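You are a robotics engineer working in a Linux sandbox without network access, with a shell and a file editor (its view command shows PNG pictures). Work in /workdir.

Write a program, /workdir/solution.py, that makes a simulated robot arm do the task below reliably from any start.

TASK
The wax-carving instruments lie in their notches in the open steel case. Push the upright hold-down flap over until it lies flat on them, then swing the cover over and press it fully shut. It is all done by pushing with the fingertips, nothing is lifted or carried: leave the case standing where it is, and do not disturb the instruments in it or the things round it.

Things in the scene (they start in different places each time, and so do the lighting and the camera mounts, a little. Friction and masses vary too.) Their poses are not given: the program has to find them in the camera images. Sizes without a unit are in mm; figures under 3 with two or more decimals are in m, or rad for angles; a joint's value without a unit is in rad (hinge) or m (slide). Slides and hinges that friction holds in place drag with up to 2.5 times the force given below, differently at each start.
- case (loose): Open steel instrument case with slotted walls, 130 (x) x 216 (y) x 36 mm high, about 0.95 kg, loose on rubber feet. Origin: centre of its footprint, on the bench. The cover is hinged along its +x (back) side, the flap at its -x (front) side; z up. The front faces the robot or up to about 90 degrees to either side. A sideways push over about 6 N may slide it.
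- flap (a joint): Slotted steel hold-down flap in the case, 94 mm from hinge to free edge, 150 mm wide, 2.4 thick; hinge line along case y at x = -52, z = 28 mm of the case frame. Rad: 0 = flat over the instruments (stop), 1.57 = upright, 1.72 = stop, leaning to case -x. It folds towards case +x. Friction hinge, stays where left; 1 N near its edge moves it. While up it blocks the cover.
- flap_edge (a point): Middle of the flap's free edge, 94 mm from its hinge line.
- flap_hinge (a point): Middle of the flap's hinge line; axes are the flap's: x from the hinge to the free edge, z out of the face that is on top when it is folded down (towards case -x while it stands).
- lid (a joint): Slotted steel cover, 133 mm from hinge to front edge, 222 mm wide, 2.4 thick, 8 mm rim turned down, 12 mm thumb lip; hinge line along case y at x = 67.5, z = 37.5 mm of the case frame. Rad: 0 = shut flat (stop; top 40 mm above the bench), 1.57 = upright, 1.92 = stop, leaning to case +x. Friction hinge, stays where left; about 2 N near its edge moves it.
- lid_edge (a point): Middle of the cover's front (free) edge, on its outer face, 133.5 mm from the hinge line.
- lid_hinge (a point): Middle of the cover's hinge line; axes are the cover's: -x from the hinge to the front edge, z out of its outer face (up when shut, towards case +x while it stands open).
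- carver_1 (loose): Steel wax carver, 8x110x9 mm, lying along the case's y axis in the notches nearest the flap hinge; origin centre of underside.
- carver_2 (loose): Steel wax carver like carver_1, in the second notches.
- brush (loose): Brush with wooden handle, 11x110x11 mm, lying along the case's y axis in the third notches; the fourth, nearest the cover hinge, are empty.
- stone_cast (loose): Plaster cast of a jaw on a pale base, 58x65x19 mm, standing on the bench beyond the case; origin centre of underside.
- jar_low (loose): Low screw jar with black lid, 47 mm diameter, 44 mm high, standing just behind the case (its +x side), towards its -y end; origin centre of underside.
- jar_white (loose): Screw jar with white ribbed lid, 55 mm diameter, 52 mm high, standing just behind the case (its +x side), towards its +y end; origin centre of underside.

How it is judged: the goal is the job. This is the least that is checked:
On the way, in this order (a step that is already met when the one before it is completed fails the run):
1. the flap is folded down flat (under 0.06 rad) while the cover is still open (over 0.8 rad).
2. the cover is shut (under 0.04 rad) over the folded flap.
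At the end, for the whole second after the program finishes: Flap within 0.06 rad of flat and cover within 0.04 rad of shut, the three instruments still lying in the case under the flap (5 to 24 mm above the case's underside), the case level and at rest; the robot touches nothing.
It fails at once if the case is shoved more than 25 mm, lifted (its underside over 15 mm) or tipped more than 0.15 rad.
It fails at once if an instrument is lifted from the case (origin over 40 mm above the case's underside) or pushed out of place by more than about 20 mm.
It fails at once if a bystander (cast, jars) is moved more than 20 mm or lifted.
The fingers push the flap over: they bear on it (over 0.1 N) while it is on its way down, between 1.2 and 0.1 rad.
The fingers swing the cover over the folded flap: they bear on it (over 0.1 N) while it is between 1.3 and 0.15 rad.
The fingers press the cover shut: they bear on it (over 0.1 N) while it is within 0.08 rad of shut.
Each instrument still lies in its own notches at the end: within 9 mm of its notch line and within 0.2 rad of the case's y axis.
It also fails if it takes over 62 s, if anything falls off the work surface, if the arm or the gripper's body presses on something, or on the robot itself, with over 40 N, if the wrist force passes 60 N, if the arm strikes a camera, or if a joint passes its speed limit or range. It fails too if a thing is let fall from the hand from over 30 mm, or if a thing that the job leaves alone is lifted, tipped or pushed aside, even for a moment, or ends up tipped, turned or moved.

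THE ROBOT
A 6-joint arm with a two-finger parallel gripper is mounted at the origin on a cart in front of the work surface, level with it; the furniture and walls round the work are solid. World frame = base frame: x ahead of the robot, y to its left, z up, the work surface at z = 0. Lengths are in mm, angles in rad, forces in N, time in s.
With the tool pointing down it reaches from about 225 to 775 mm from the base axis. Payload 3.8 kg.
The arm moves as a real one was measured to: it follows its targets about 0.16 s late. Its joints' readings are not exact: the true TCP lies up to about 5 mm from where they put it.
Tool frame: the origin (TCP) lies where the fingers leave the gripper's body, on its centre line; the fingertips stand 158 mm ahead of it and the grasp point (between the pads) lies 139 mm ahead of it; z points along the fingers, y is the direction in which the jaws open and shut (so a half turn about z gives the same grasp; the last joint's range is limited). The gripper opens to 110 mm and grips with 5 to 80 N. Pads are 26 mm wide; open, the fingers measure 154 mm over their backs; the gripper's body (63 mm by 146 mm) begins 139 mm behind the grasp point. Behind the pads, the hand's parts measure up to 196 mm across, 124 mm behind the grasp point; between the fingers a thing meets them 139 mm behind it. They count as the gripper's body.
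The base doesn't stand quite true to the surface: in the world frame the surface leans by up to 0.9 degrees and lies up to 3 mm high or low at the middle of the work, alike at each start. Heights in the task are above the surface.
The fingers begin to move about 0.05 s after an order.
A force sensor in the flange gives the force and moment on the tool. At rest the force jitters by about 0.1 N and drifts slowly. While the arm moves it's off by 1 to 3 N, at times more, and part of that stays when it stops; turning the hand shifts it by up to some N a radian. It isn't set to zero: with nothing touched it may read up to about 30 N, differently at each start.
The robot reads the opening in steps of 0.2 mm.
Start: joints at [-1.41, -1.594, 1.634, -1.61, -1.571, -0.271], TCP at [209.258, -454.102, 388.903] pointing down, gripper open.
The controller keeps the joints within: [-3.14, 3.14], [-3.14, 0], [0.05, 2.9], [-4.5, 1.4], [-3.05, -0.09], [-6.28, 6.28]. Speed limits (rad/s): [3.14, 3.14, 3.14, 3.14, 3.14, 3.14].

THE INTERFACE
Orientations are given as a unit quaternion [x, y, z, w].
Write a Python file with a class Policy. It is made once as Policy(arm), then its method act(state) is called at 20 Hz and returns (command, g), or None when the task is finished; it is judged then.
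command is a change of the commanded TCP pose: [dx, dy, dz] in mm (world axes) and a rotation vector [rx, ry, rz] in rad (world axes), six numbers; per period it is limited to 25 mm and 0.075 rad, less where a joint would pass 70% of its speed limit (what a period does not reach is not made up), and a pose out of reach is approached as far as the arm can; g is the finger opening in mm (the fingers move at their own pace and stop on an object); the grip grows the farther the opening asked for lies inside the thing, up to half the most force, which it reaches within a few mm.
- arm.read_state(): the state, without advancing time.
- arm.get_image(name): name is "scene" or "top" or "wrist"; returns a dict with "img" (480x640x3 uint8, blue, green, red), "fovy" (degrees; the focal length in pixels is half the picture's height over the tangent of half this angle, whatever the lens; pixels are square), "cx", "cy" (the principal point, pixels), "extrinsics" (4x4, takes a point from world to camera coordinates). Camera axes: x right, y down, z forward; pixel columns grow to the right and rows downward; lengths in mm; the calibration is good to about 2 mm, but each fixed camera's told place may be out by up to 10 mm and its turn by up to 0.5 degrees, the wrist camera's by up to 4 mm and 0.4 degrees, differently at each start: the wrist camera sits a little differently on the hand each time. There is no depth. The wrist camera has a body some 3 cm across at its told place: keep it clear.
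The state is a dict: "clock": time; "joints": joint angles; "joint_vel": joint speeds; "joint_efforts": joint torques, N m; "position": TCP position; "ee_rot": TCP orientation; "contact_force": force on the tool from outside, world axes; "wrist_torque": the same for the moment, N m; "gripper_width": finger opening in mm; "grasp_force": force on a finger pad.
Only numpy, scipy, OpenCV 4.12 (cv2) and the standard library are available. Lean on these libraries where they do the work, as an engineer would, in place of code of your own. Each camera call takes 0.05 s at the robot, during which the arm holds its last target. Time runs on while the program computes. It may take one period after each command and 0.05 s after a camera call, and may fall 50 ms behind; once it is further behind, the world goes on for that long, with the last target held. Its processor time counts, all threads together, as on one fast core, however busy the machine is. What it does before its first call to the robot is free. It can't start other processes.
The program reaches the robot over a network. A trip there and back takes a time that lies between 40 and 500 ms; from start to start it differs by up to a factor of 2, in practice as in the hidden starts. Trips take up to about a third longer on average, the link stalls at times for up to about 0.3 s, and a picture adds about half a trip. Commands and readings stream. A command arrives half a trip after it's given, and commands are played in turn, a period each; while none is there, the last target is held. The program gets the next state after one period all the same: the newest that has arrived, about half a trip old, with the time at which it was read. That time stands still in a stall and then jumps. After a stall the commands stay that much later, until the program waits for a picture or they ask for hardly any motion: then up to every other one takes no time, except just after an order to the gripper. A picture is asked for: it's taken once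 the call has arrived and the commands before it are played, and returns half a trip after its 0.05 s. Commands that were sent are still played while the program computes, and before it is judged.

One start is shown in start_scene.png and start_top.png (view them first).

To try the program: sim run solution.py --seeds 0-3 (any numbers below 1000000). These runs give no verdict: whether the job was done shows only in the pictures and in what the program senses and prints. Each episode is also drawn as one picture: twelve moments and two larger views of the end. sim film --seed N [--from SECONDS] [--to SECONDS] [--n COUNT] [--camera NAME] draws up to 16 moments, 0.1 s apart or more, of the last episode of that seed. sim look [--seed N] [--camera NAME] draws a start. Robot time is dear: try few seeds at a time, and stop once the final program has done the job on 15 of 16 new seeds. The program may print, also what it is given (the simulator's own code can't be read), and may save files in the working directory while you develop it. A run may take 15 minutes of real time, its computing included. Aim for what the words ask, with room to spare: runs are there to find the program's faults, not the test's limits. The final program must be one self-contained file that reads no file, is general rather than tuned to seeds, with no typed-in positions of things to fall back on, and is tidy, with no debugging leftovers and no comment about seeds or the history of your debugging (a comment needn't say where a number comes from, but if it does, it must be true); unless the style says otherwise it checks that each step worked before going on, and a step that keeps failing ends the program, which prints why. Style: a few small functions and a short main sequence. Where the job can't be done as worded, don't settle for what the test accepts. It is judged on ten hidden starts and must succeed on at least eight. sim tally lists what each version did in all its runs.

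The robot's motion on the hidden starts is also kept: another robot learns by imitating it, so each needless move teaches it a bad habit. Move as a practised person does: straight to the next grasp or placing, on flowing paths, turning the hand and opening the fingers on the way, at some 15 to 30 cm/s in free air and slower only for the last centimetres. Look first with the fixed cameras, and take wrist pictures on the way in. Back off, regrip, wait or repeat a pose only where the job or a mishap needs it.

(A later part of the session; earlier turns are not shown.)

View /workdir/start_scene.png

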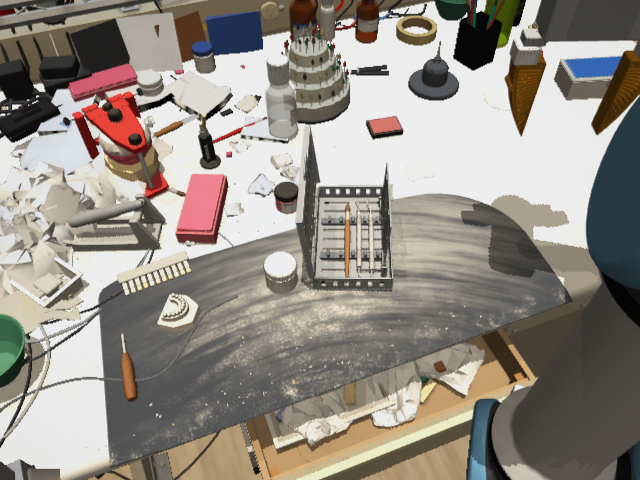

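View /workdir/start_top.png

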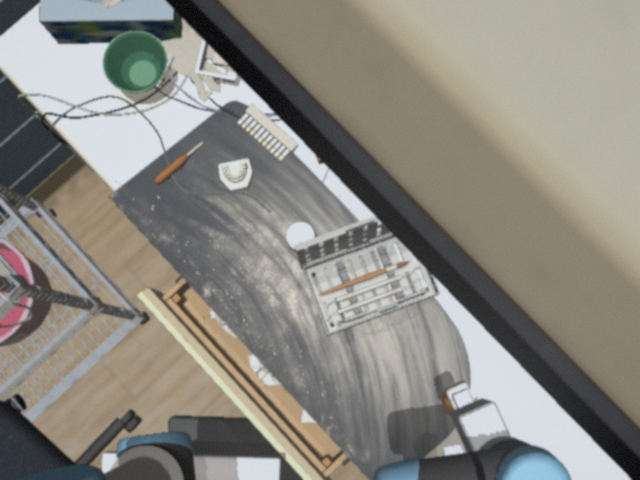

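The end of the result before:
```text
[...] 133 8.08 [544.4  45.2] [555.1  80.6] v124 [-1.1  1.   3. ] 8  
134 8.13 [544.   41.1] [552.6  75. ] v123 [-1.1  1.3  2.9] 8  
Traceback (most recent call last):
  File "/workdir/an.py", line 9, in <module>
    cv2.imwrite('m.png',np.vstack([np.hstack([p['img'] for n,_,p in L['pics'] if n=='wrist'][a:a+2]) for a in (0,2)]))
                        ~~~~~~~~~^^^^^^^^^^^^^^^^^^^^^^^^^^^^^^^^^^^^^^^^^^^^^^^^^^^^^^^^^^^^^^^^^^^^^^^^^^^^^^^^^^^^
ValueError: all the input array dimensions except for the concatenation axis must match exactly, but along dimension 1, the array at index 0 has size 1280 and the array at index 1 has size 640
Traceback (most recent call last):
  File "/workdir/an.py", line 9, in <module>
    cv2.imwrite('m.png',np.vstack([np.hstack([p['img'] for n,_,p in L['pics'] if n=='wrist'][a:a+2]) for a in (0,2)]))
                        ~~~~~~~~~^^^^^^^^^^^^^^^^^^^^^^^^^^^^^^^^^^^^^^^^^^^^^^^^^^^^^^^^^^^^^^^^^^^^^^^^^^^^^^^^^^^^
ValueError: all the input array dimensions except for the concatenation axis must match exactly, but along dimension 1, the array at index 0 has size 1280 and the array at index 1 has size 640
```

```bash
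cd /workdir; mkdir -p fl; for s in $(seq 2000 2015); do f=$(sim film --seed $s --from 0 --to 11.1 --n 2 --camera scene | awk '{print $2}'); mv $f fl/e$s.png; done; python3 -c "
import cv2,numpy as np
o=[]
for s in range(2000,2016):
    im=cv2.imread(f'fl/e{s}.png',0);a=im[160:320,230:410];b=im[160:320,830:1010]
    w=cv2.resize(cv2.merge([b,b,a]),None,fx=2.7,fy=2.7,interpolation=cv2.INTER_CUBIC);cv2.putText(w,str(s),(5,25),0,.8,(0,0,255),2);o.append(w)
cv2.imwrite('m.png',np.vstack([np.hstack(o[r*4:r*4+4]) for r in range(4)]))"
```

View /workdir/m.png

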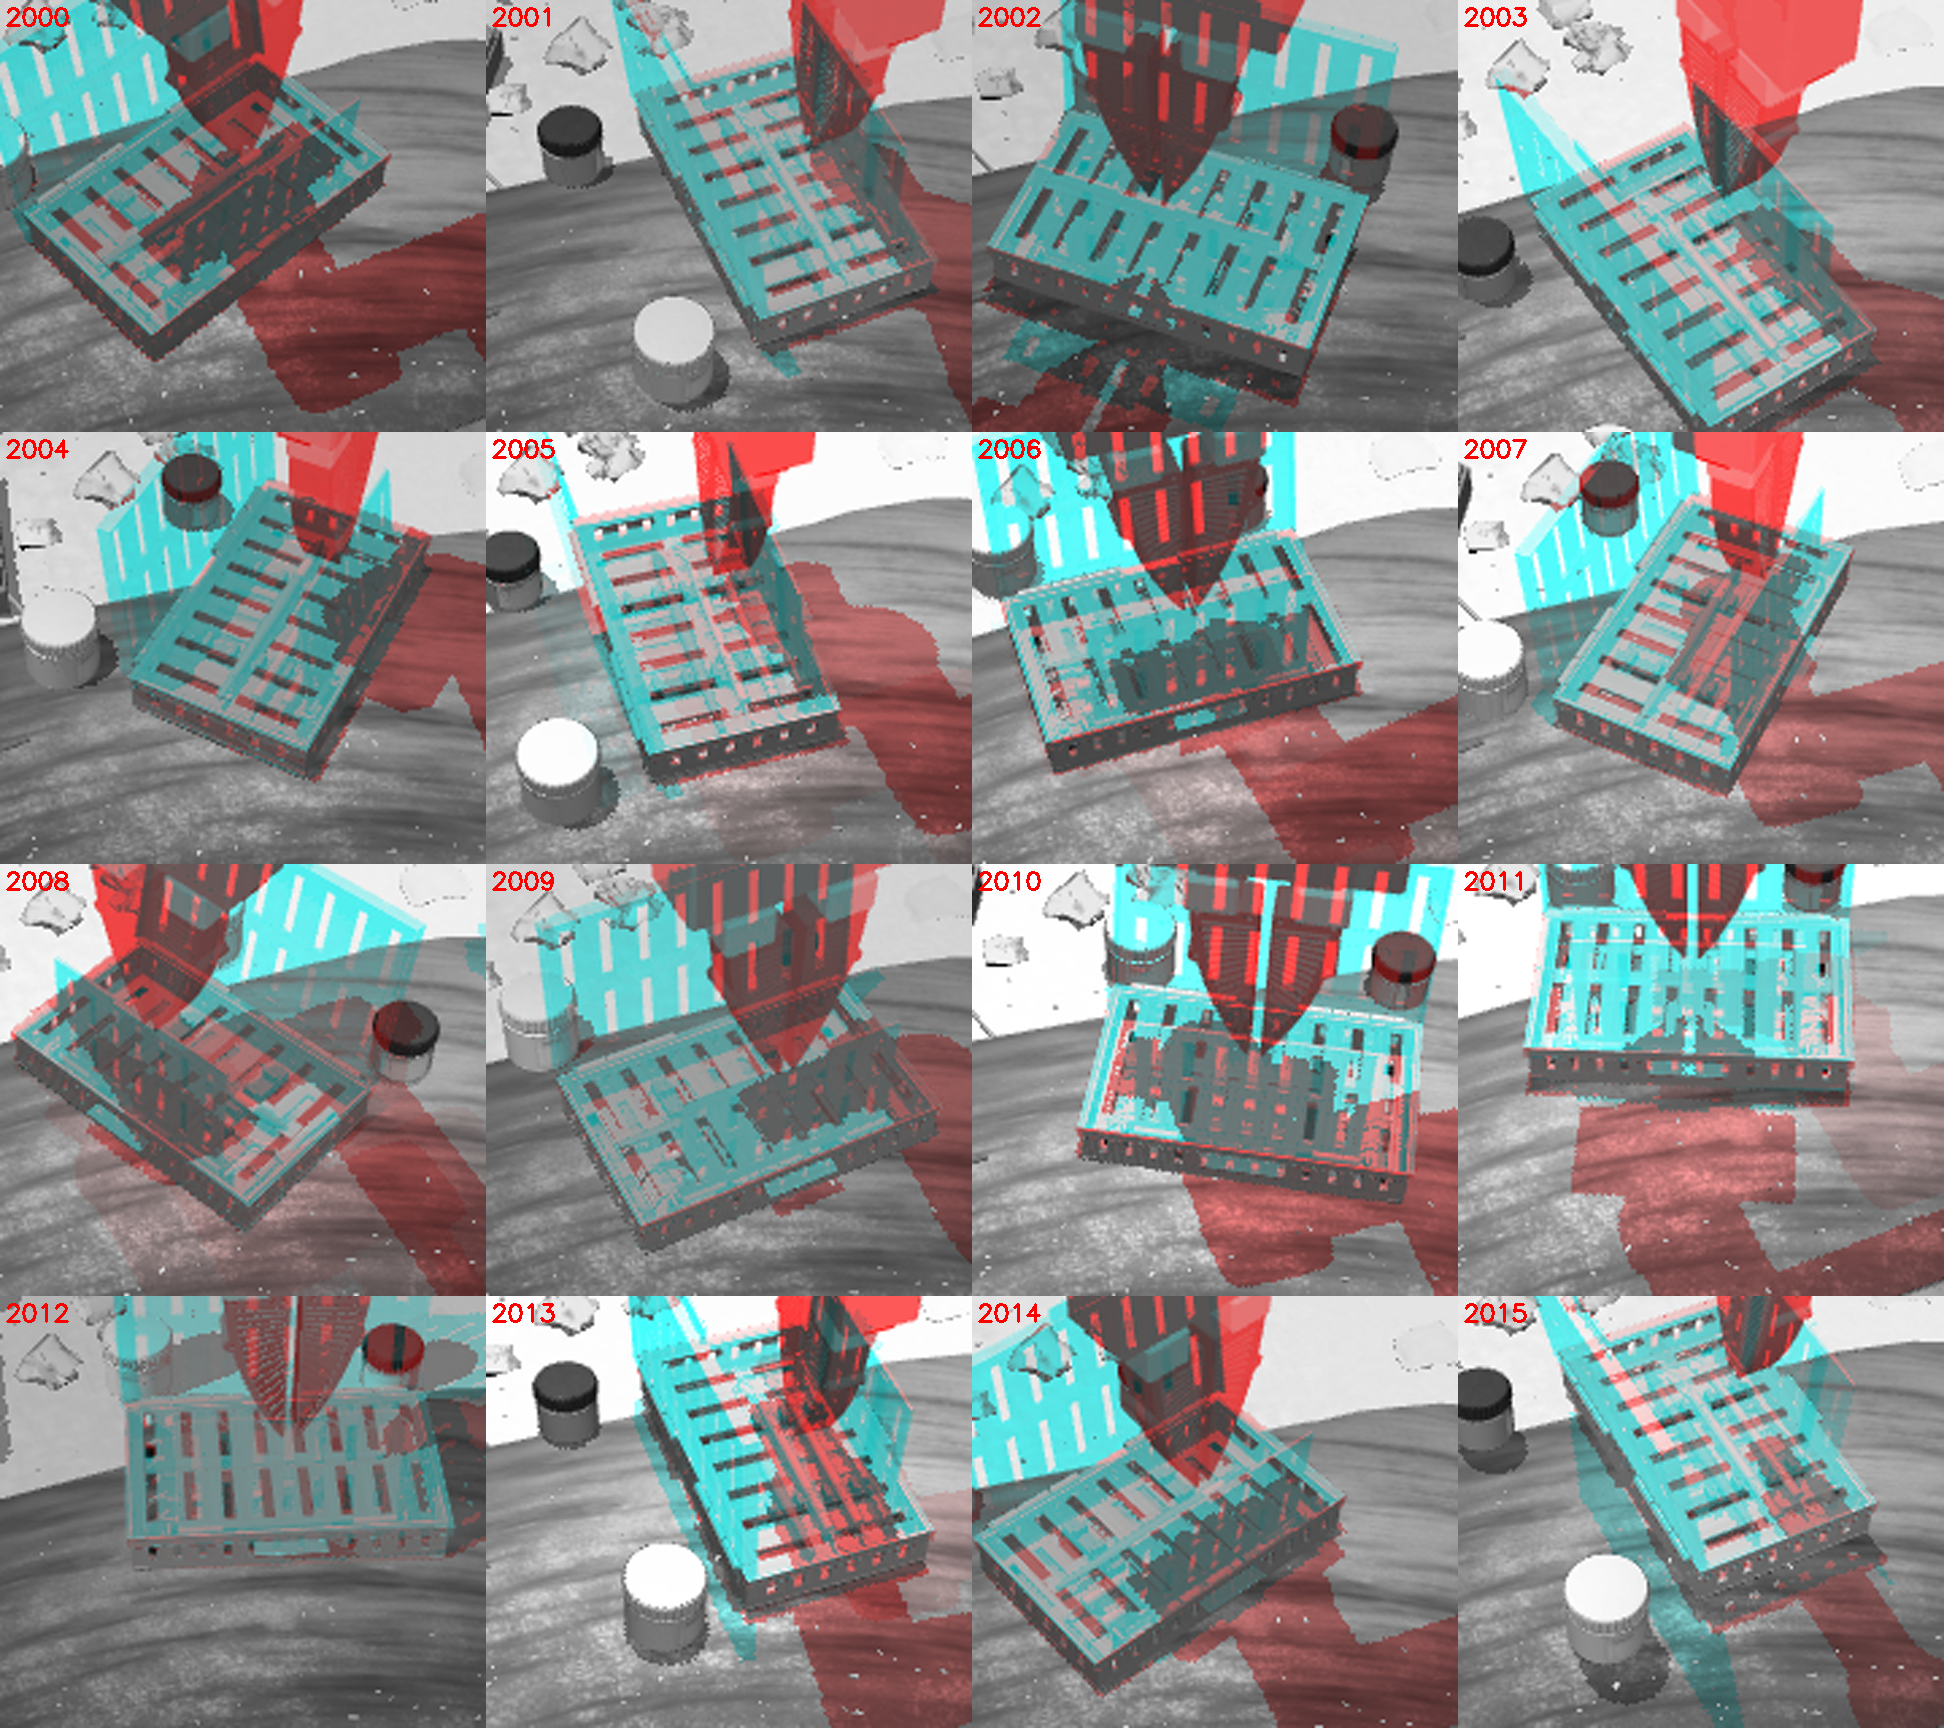

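```bash
cd /workdir; cat > t8.py <<'E'
import subprocess,cv2,numpy as np,os
from concurrent.futures import ThreadPoolExecutor
END=dict(zip(range(2000,2016),[11.48,12.61,12.12,11.74,11.57,12.59,12.09,11.17,11.95,11.76,12.05,12.26,11.9,12.84,11.64,12.51]))
def frames(s,t0,cam='scene'):
    fn=f'fl/{cam}_{s}_{t0:.1f}.png'
    if not os.path.exists(fn):
        f=subprocess.run(f'sim film --seed {s} --from {t0:.2f} --to {t0+.3:.2f} --n 4 --camera {cam}',shell=True,capture_output=True,text=True).stdout.split()[-1];os.rename(f,fn)
    im=cv2.imread(fn,0);return [im[y:y+450,x:x+600] for y in (0,450) for x in (0,600)]
o=[]
for s,T in END.items():
    e=cv2.imread(f'fl/e{s}.png',0);a,b=e[:,:600],e[:,600:]
    same=cv2.erode((cv2.absdiff(a,b)<25).astype('u1'),np.ones((2,2)))
    Fs=[f for k in range(4) for f in frames(s,T-5.3+.4*k)]
    D=[(cv2.absdiff(a,f)*same)[150:330,225:415] for f in Fs]
    print(s,[int((d[70:]>30).sum()) for d in D])
    m=np.max(D,0);w=cv2.cvtColor(a[150:330,225:415],cv2.COLOR_GRAY2BGR);w[m>30]=(0,0,255)
    w=cv2.resize(w,None,fx=2.5,fy=2.5,interpolation=cv2.INTER_NEAREST);cv2.putText(w,str(s),(5,25),0,.8,(255,0,0),2);o.append(w)
cv2.imwrite('m.png',np.vstack([np.hstack(o[r*4:r*4+4]) for r in range(4)]))
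E
python3 t8.py
```

View /workdir/m.png

```text
2000 [1718, 1875, 1913, 1862, 1716, 1514, 1428, 1496, 1672, 1914, 2067, 2110, 1993, 1721, 1286, 965]
2001 [2708, 3007, 3307, 3402, 3255, 2936, 2740, 2588, 2330, 2053, 1742, 1400, 1087, 858, 671, 532]
2002 [539, 648, 667, 623, 598, 501, 423, 473, 582, 641, 710, 766, 757, 687, 661, 743]
2003 [1154, 1303, 1345, 1362, 1518, 1621, 1542, 1381, 1346, 1497, 1545, 1545, 1425, 1325, 1134, 814]
2004 [422, 347, 259, 209, 184, 211, 308, 434, 568, 600, 574, 573, 586, 582, 557, 508]
2005 [2608, 2989, 3219, 3254, 3066, 2775, 2472, 2229, 1982, 1738, 1540, 1329, 1142, 968, 757, 544]
2006 [2051, 1864, 1810, 1814, 1830, 1844, 1893, 2003, 2095, 2230, 2189, 2006, 1811, 1545, 1302, 1050]
2007 [2117, 2133, 2131, 2119, 2121, 2124, 2133, 2147, 2167, 2209, 2201, 2065, 1857, 1631, 1399, 1203]
2008 [2122, 2088, 2063, 2068, 2096, 2169, 2172, 2165, 2130, 2080, 1980, 1807, 1617, 1391, 1088, 869]
2009 [950, 941, 938, 908, 874, 859, 854, 855, 888, 915, 966, 1014, 968, 825, 604, 557]
2010 [1258, 1520, 1629, 1685, 1684, 1655, 1584, 1505, 1375, 1196, 1059, 876, 746, 578, 439, 370]
2011 [1399, 1953, 2508, 2787, 2899, 2940, 2926, 2833, 2718, 2403, 2124, 1867, 1619, 1360, 1121, 925]
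2012 [155, 155, 155, 155, 211, 221, 239, 230, 228, 228, 228, 228, 228, 229, 223, 199]
2013 [4117, 3943, 3562, 3110, 2741, 2369, 1865, 1488, 1217, 1144, 1116, 992, 823, 654, 513, 366]
2014 [2847, 2928, 2988, 3002, 2976, 2924, 2836, 2731, 2705, 2692, 2645, 2364, 1983, 1680, 1403, 1131]
2015 [590, 742, 1036, 1094, 1239, 1329, 1331, 1078, 909, 797, 895, 1288, 1576, 1580, 1334, 1077]
```

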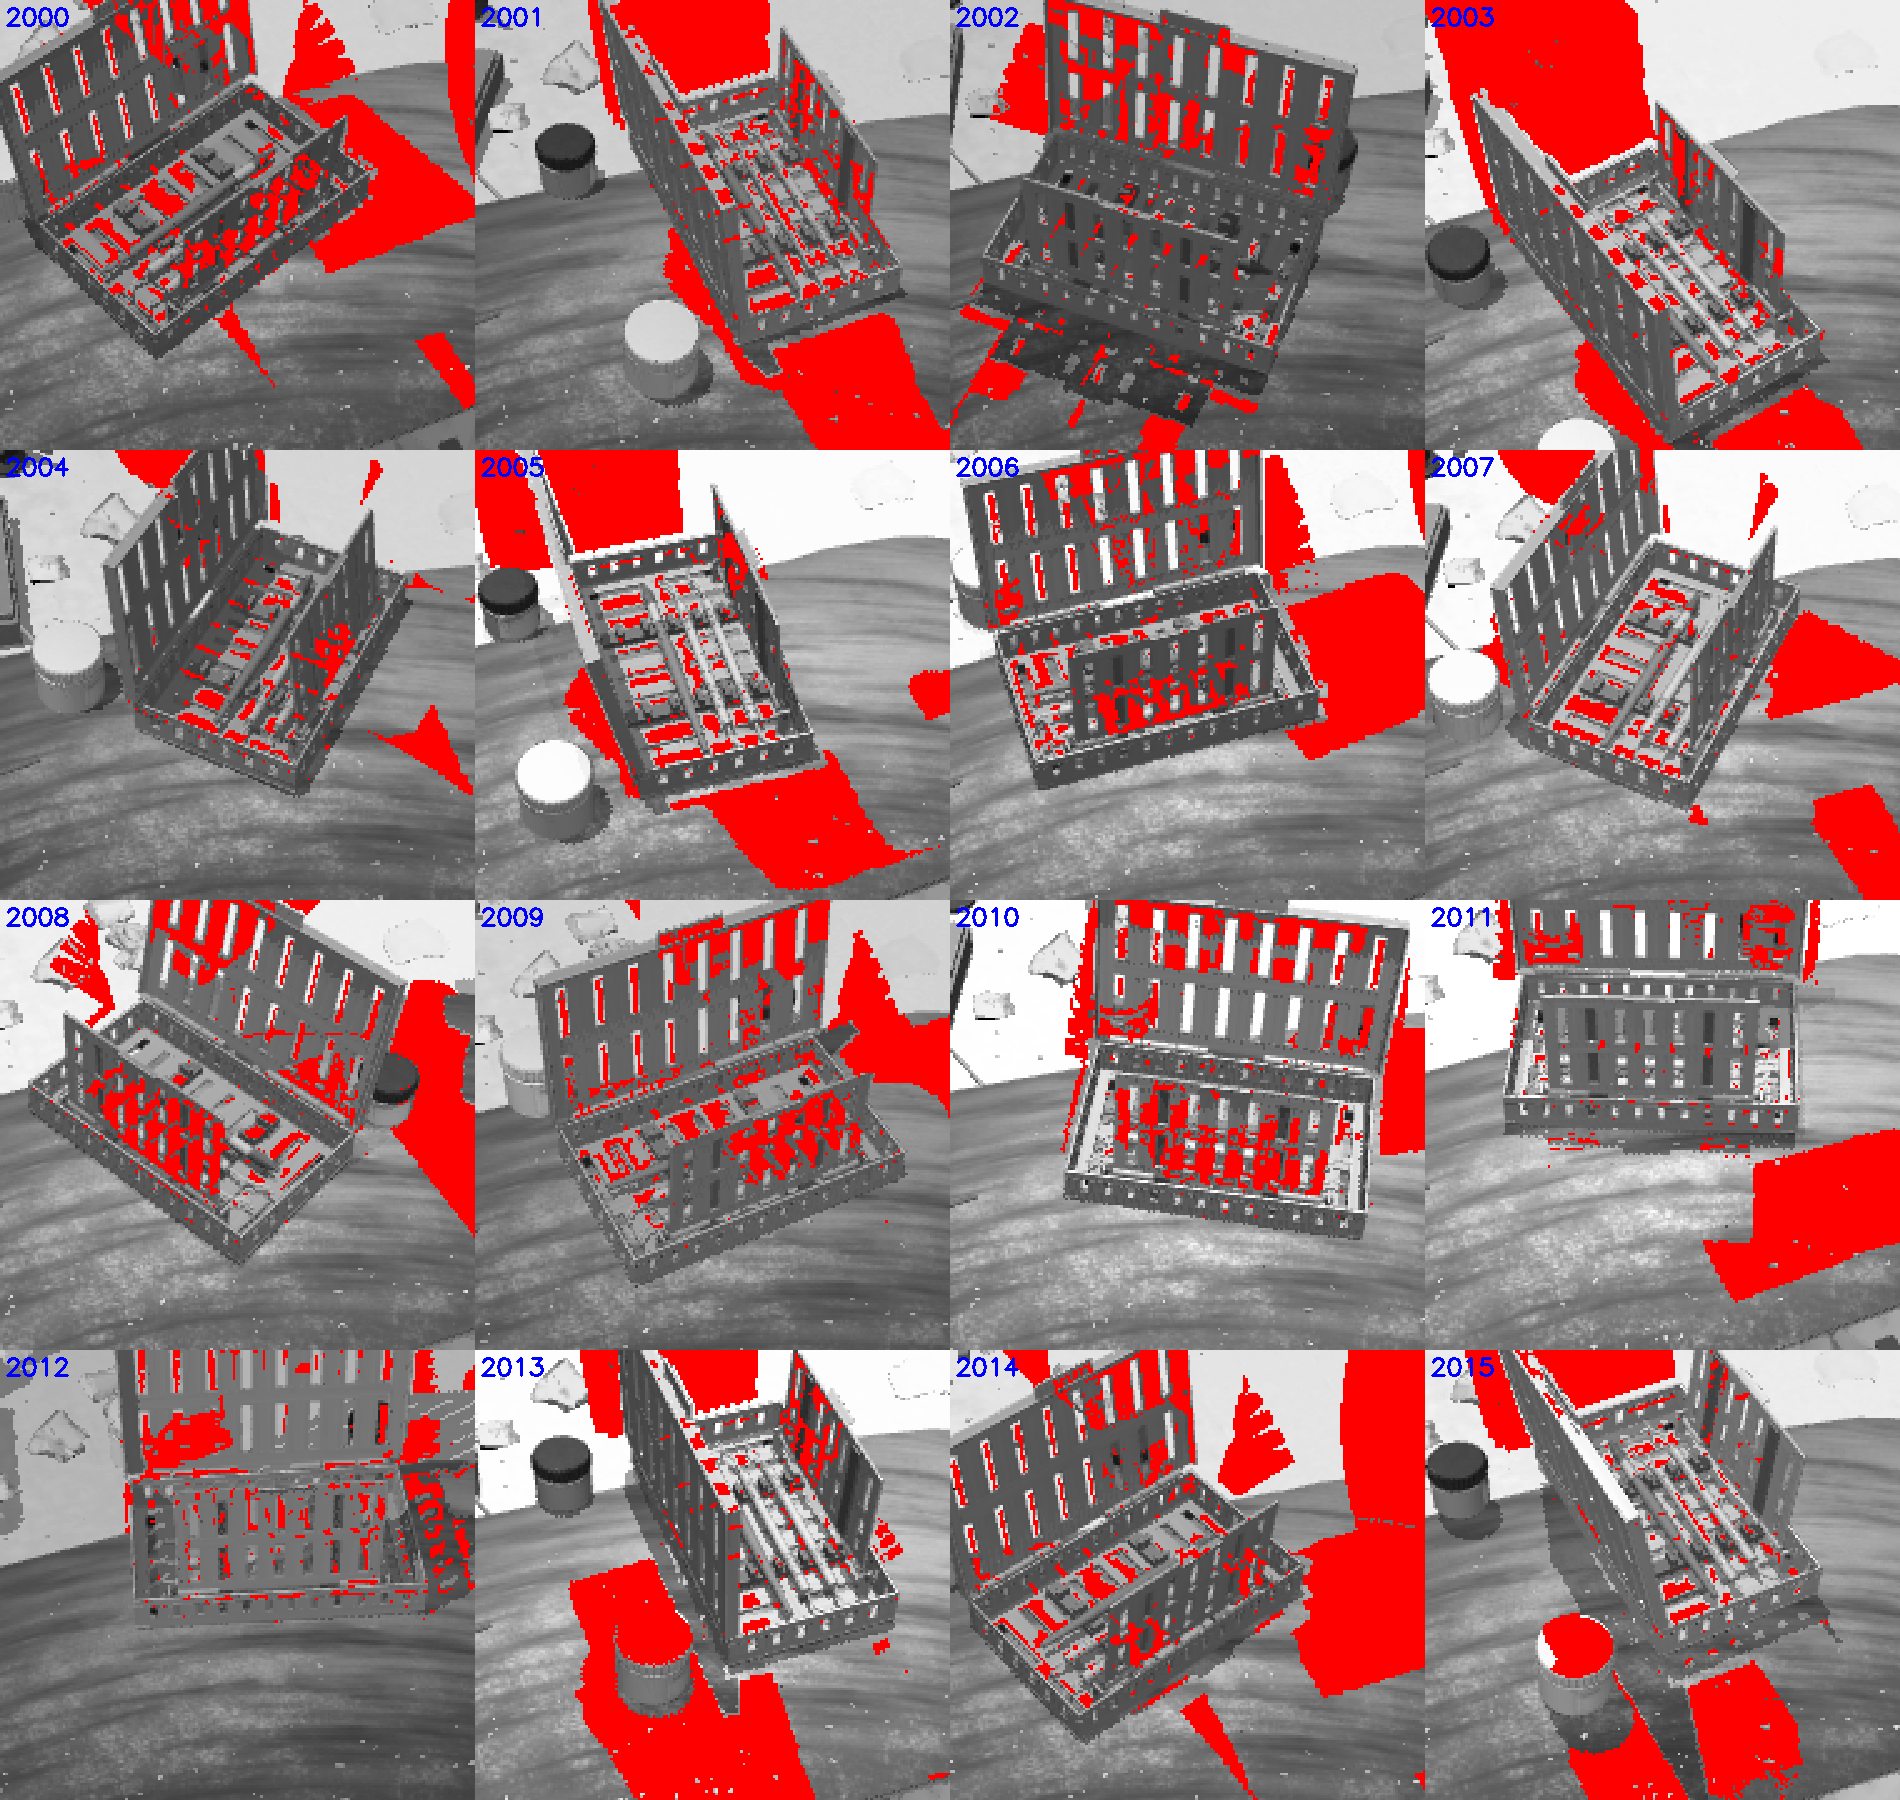

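```bash
cd /workdir; cat > t9.py <<'E'
exec(open('t8.py').read().split('o=[]')[0])
rows=[]
for s,box in ((2012,(215,300,270,415)),(2004,(200,305,265,400))):
    a=cv2.imread(f'fl/e{s}.png',0)[:,:600]
    ts=[2.8,3.2,3.6,4.0,4.4,4.8,5.2,5.6] ;o=[]
    for t in ts:
        f=frames(s,t)[0];c=lambda im:cv2.resize(im[box[0]:box[0]+100,box[2]:box[2]+145],None,fx=3.2,fy=3.2,interpolation=cv2.INTER_CUBIC)
        w=cv2.convertScaleAbs(cv2.merge([c(f),c(f),c(a)]),alpha=2,beta=-100);cv2.putText(w,f'{s} {t}',(5,25),0,.8,(0,255,255),2);o.append(w)
    rows+=[np.hstack(o[:4]),np.hstack(o[4:])]
cv2.imwrite('m.png',np.vstack(rows))
E
python3 t9.py
```

View /workdir/m.png

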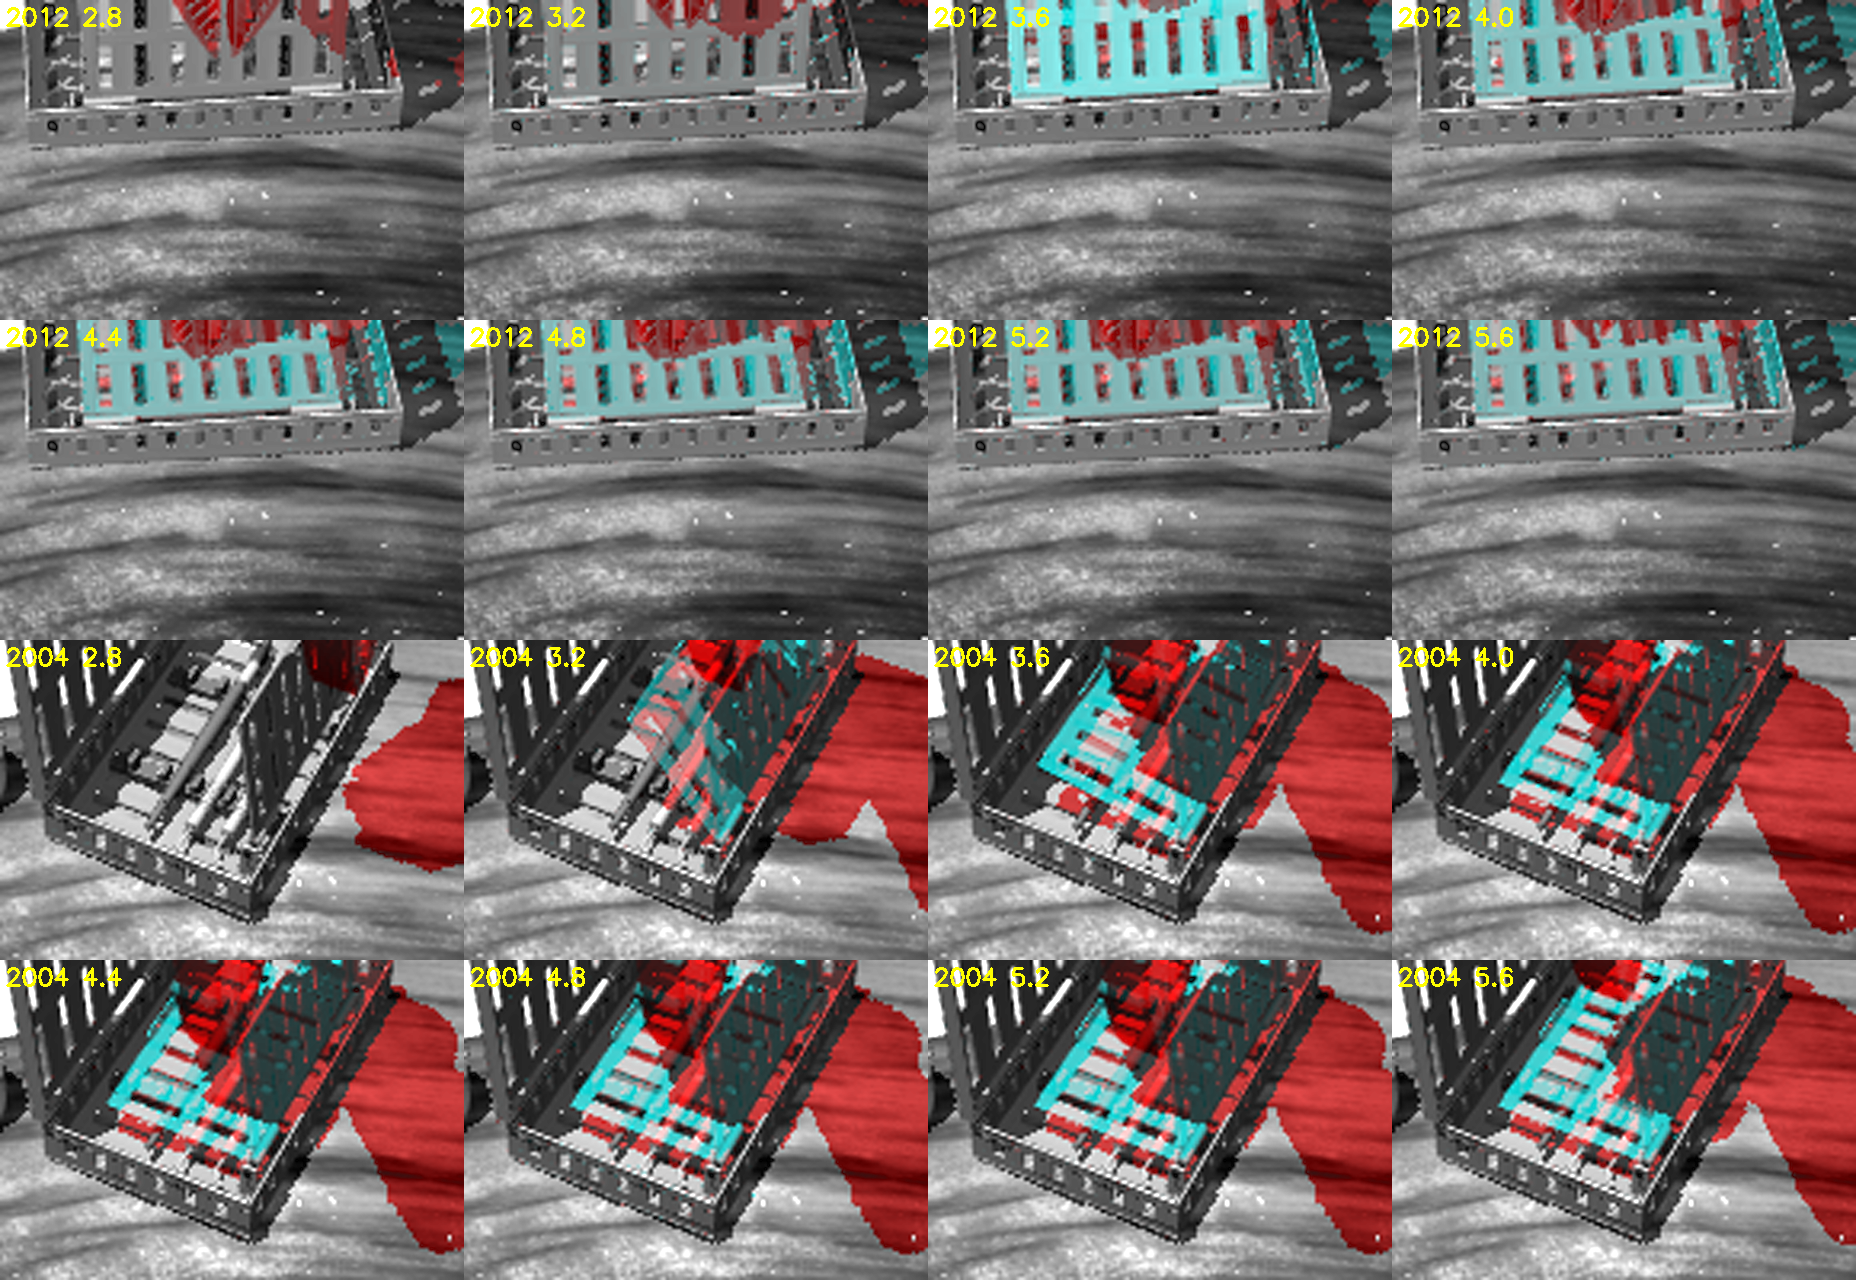

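```bash
cd /workdir; cat > t9.py <<'E'
exec(open('t8.py').read().split('o=[]')[0])
rows=[]
for s,box in ((2012,(180,300,270,415)),(2004,(200,305,265,400))):
    T=END[s];Fs=[f for k in range(4) for f in frames(s,T-5.3+.4*k)];a=Fs[0];o=[]
    e=cv2.imread(f'fl/e{s}.png',0)[:,600:]
    for i,f in [(i,Fs[i]) for i in (3,4,5,6,7,9,12)]+[(99,e)]:
        c=lambda im:cv2.resize(im[box[0]:box[0]+100,box[2]:box[2]+145],None,fx=3.2,fy=3.2,interpolation=cv2.INTER_CUBIC)
        w=cv2.convertScaleAbs(cv2.merge([c(f),c(f),c(a)]),alpha=2,beta=-100);cv2.putText(w,f'{s} {i}',(5,25),0,.8,(0,255,255),2);o.append(w)
    rows+=[np.hstack(o[:4]),np.hstack(o[4:])]
cv2.imwrite('m.png',np.vstack(rows))
E
python3 t9.py
```

View /workdir/m.png

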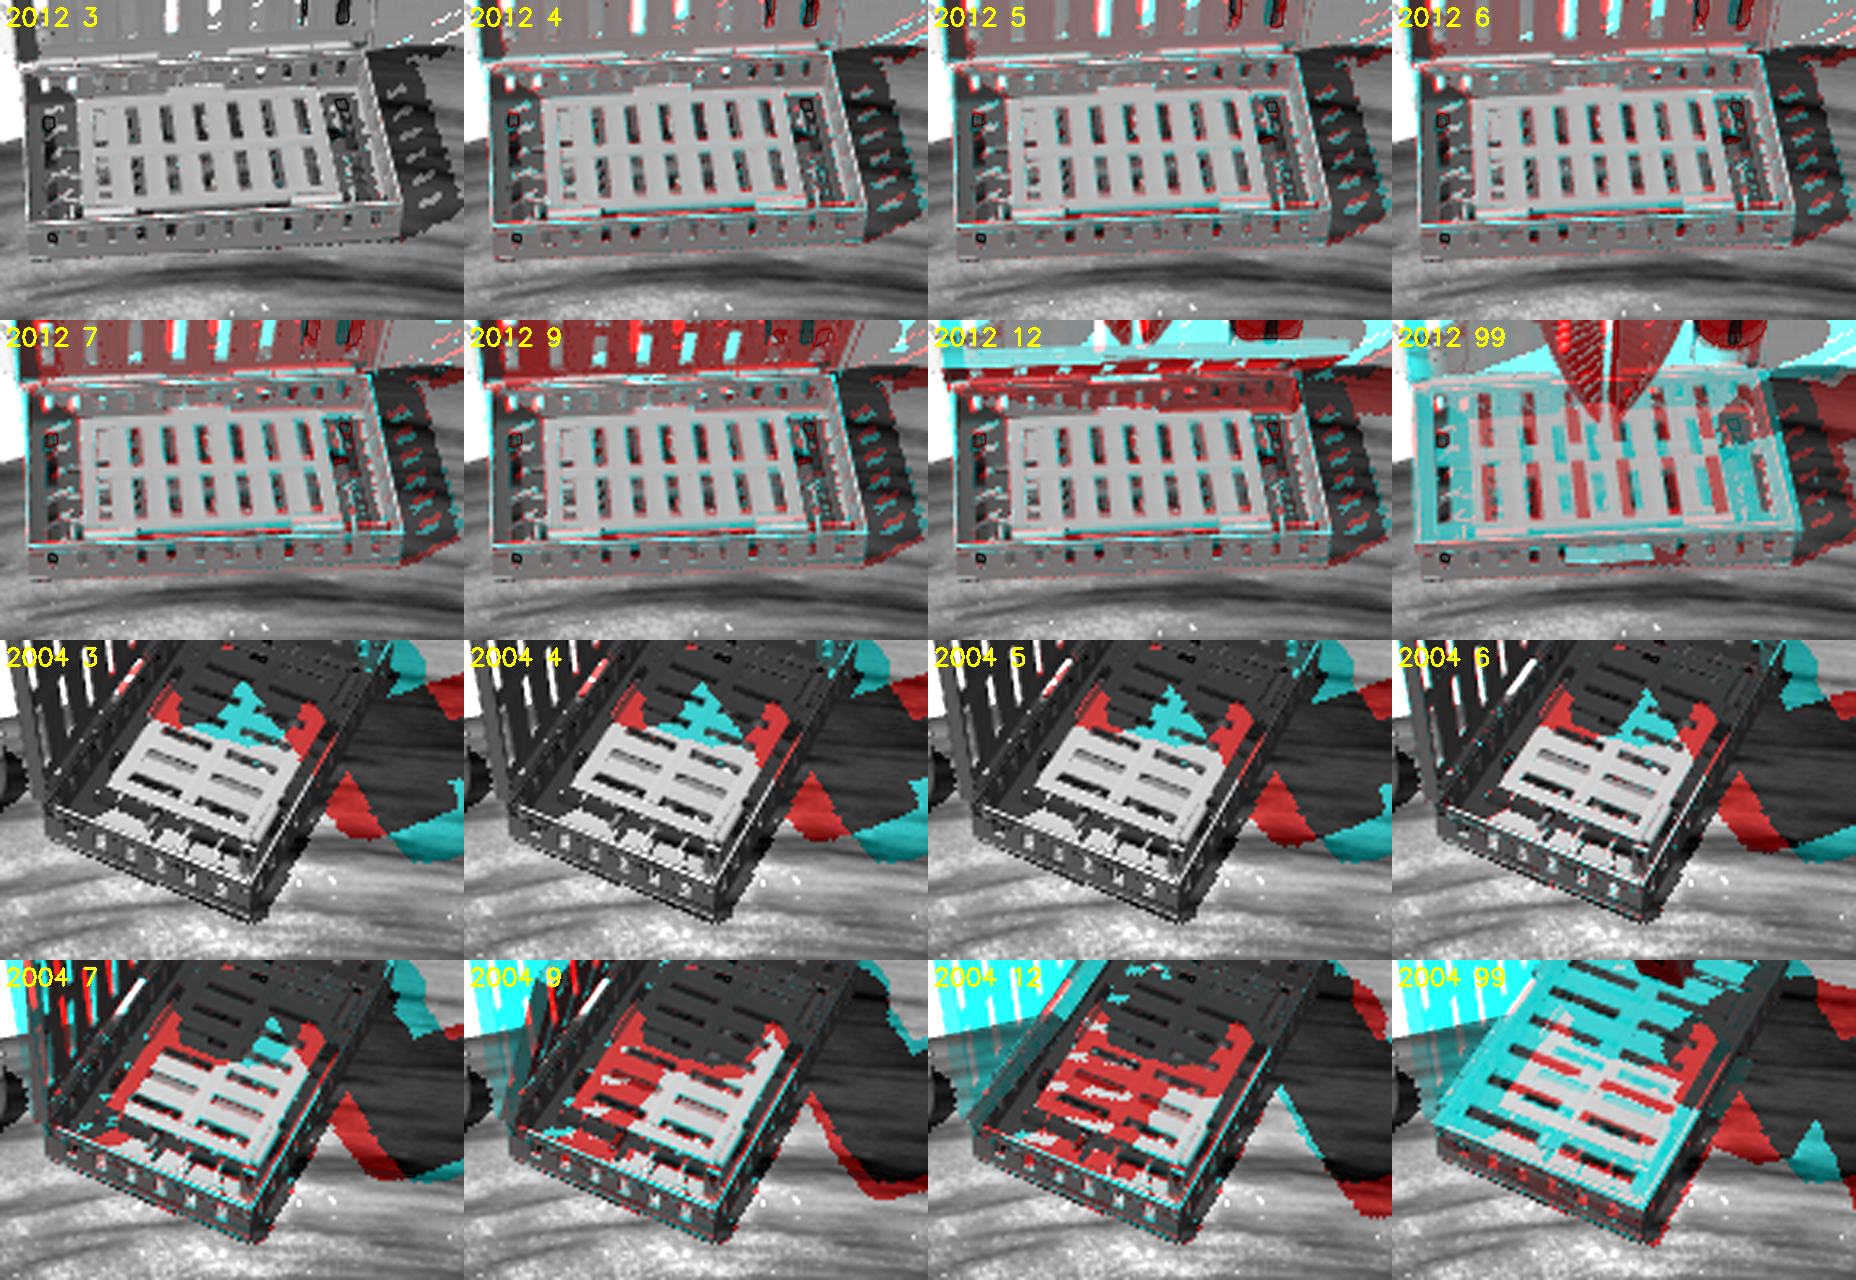

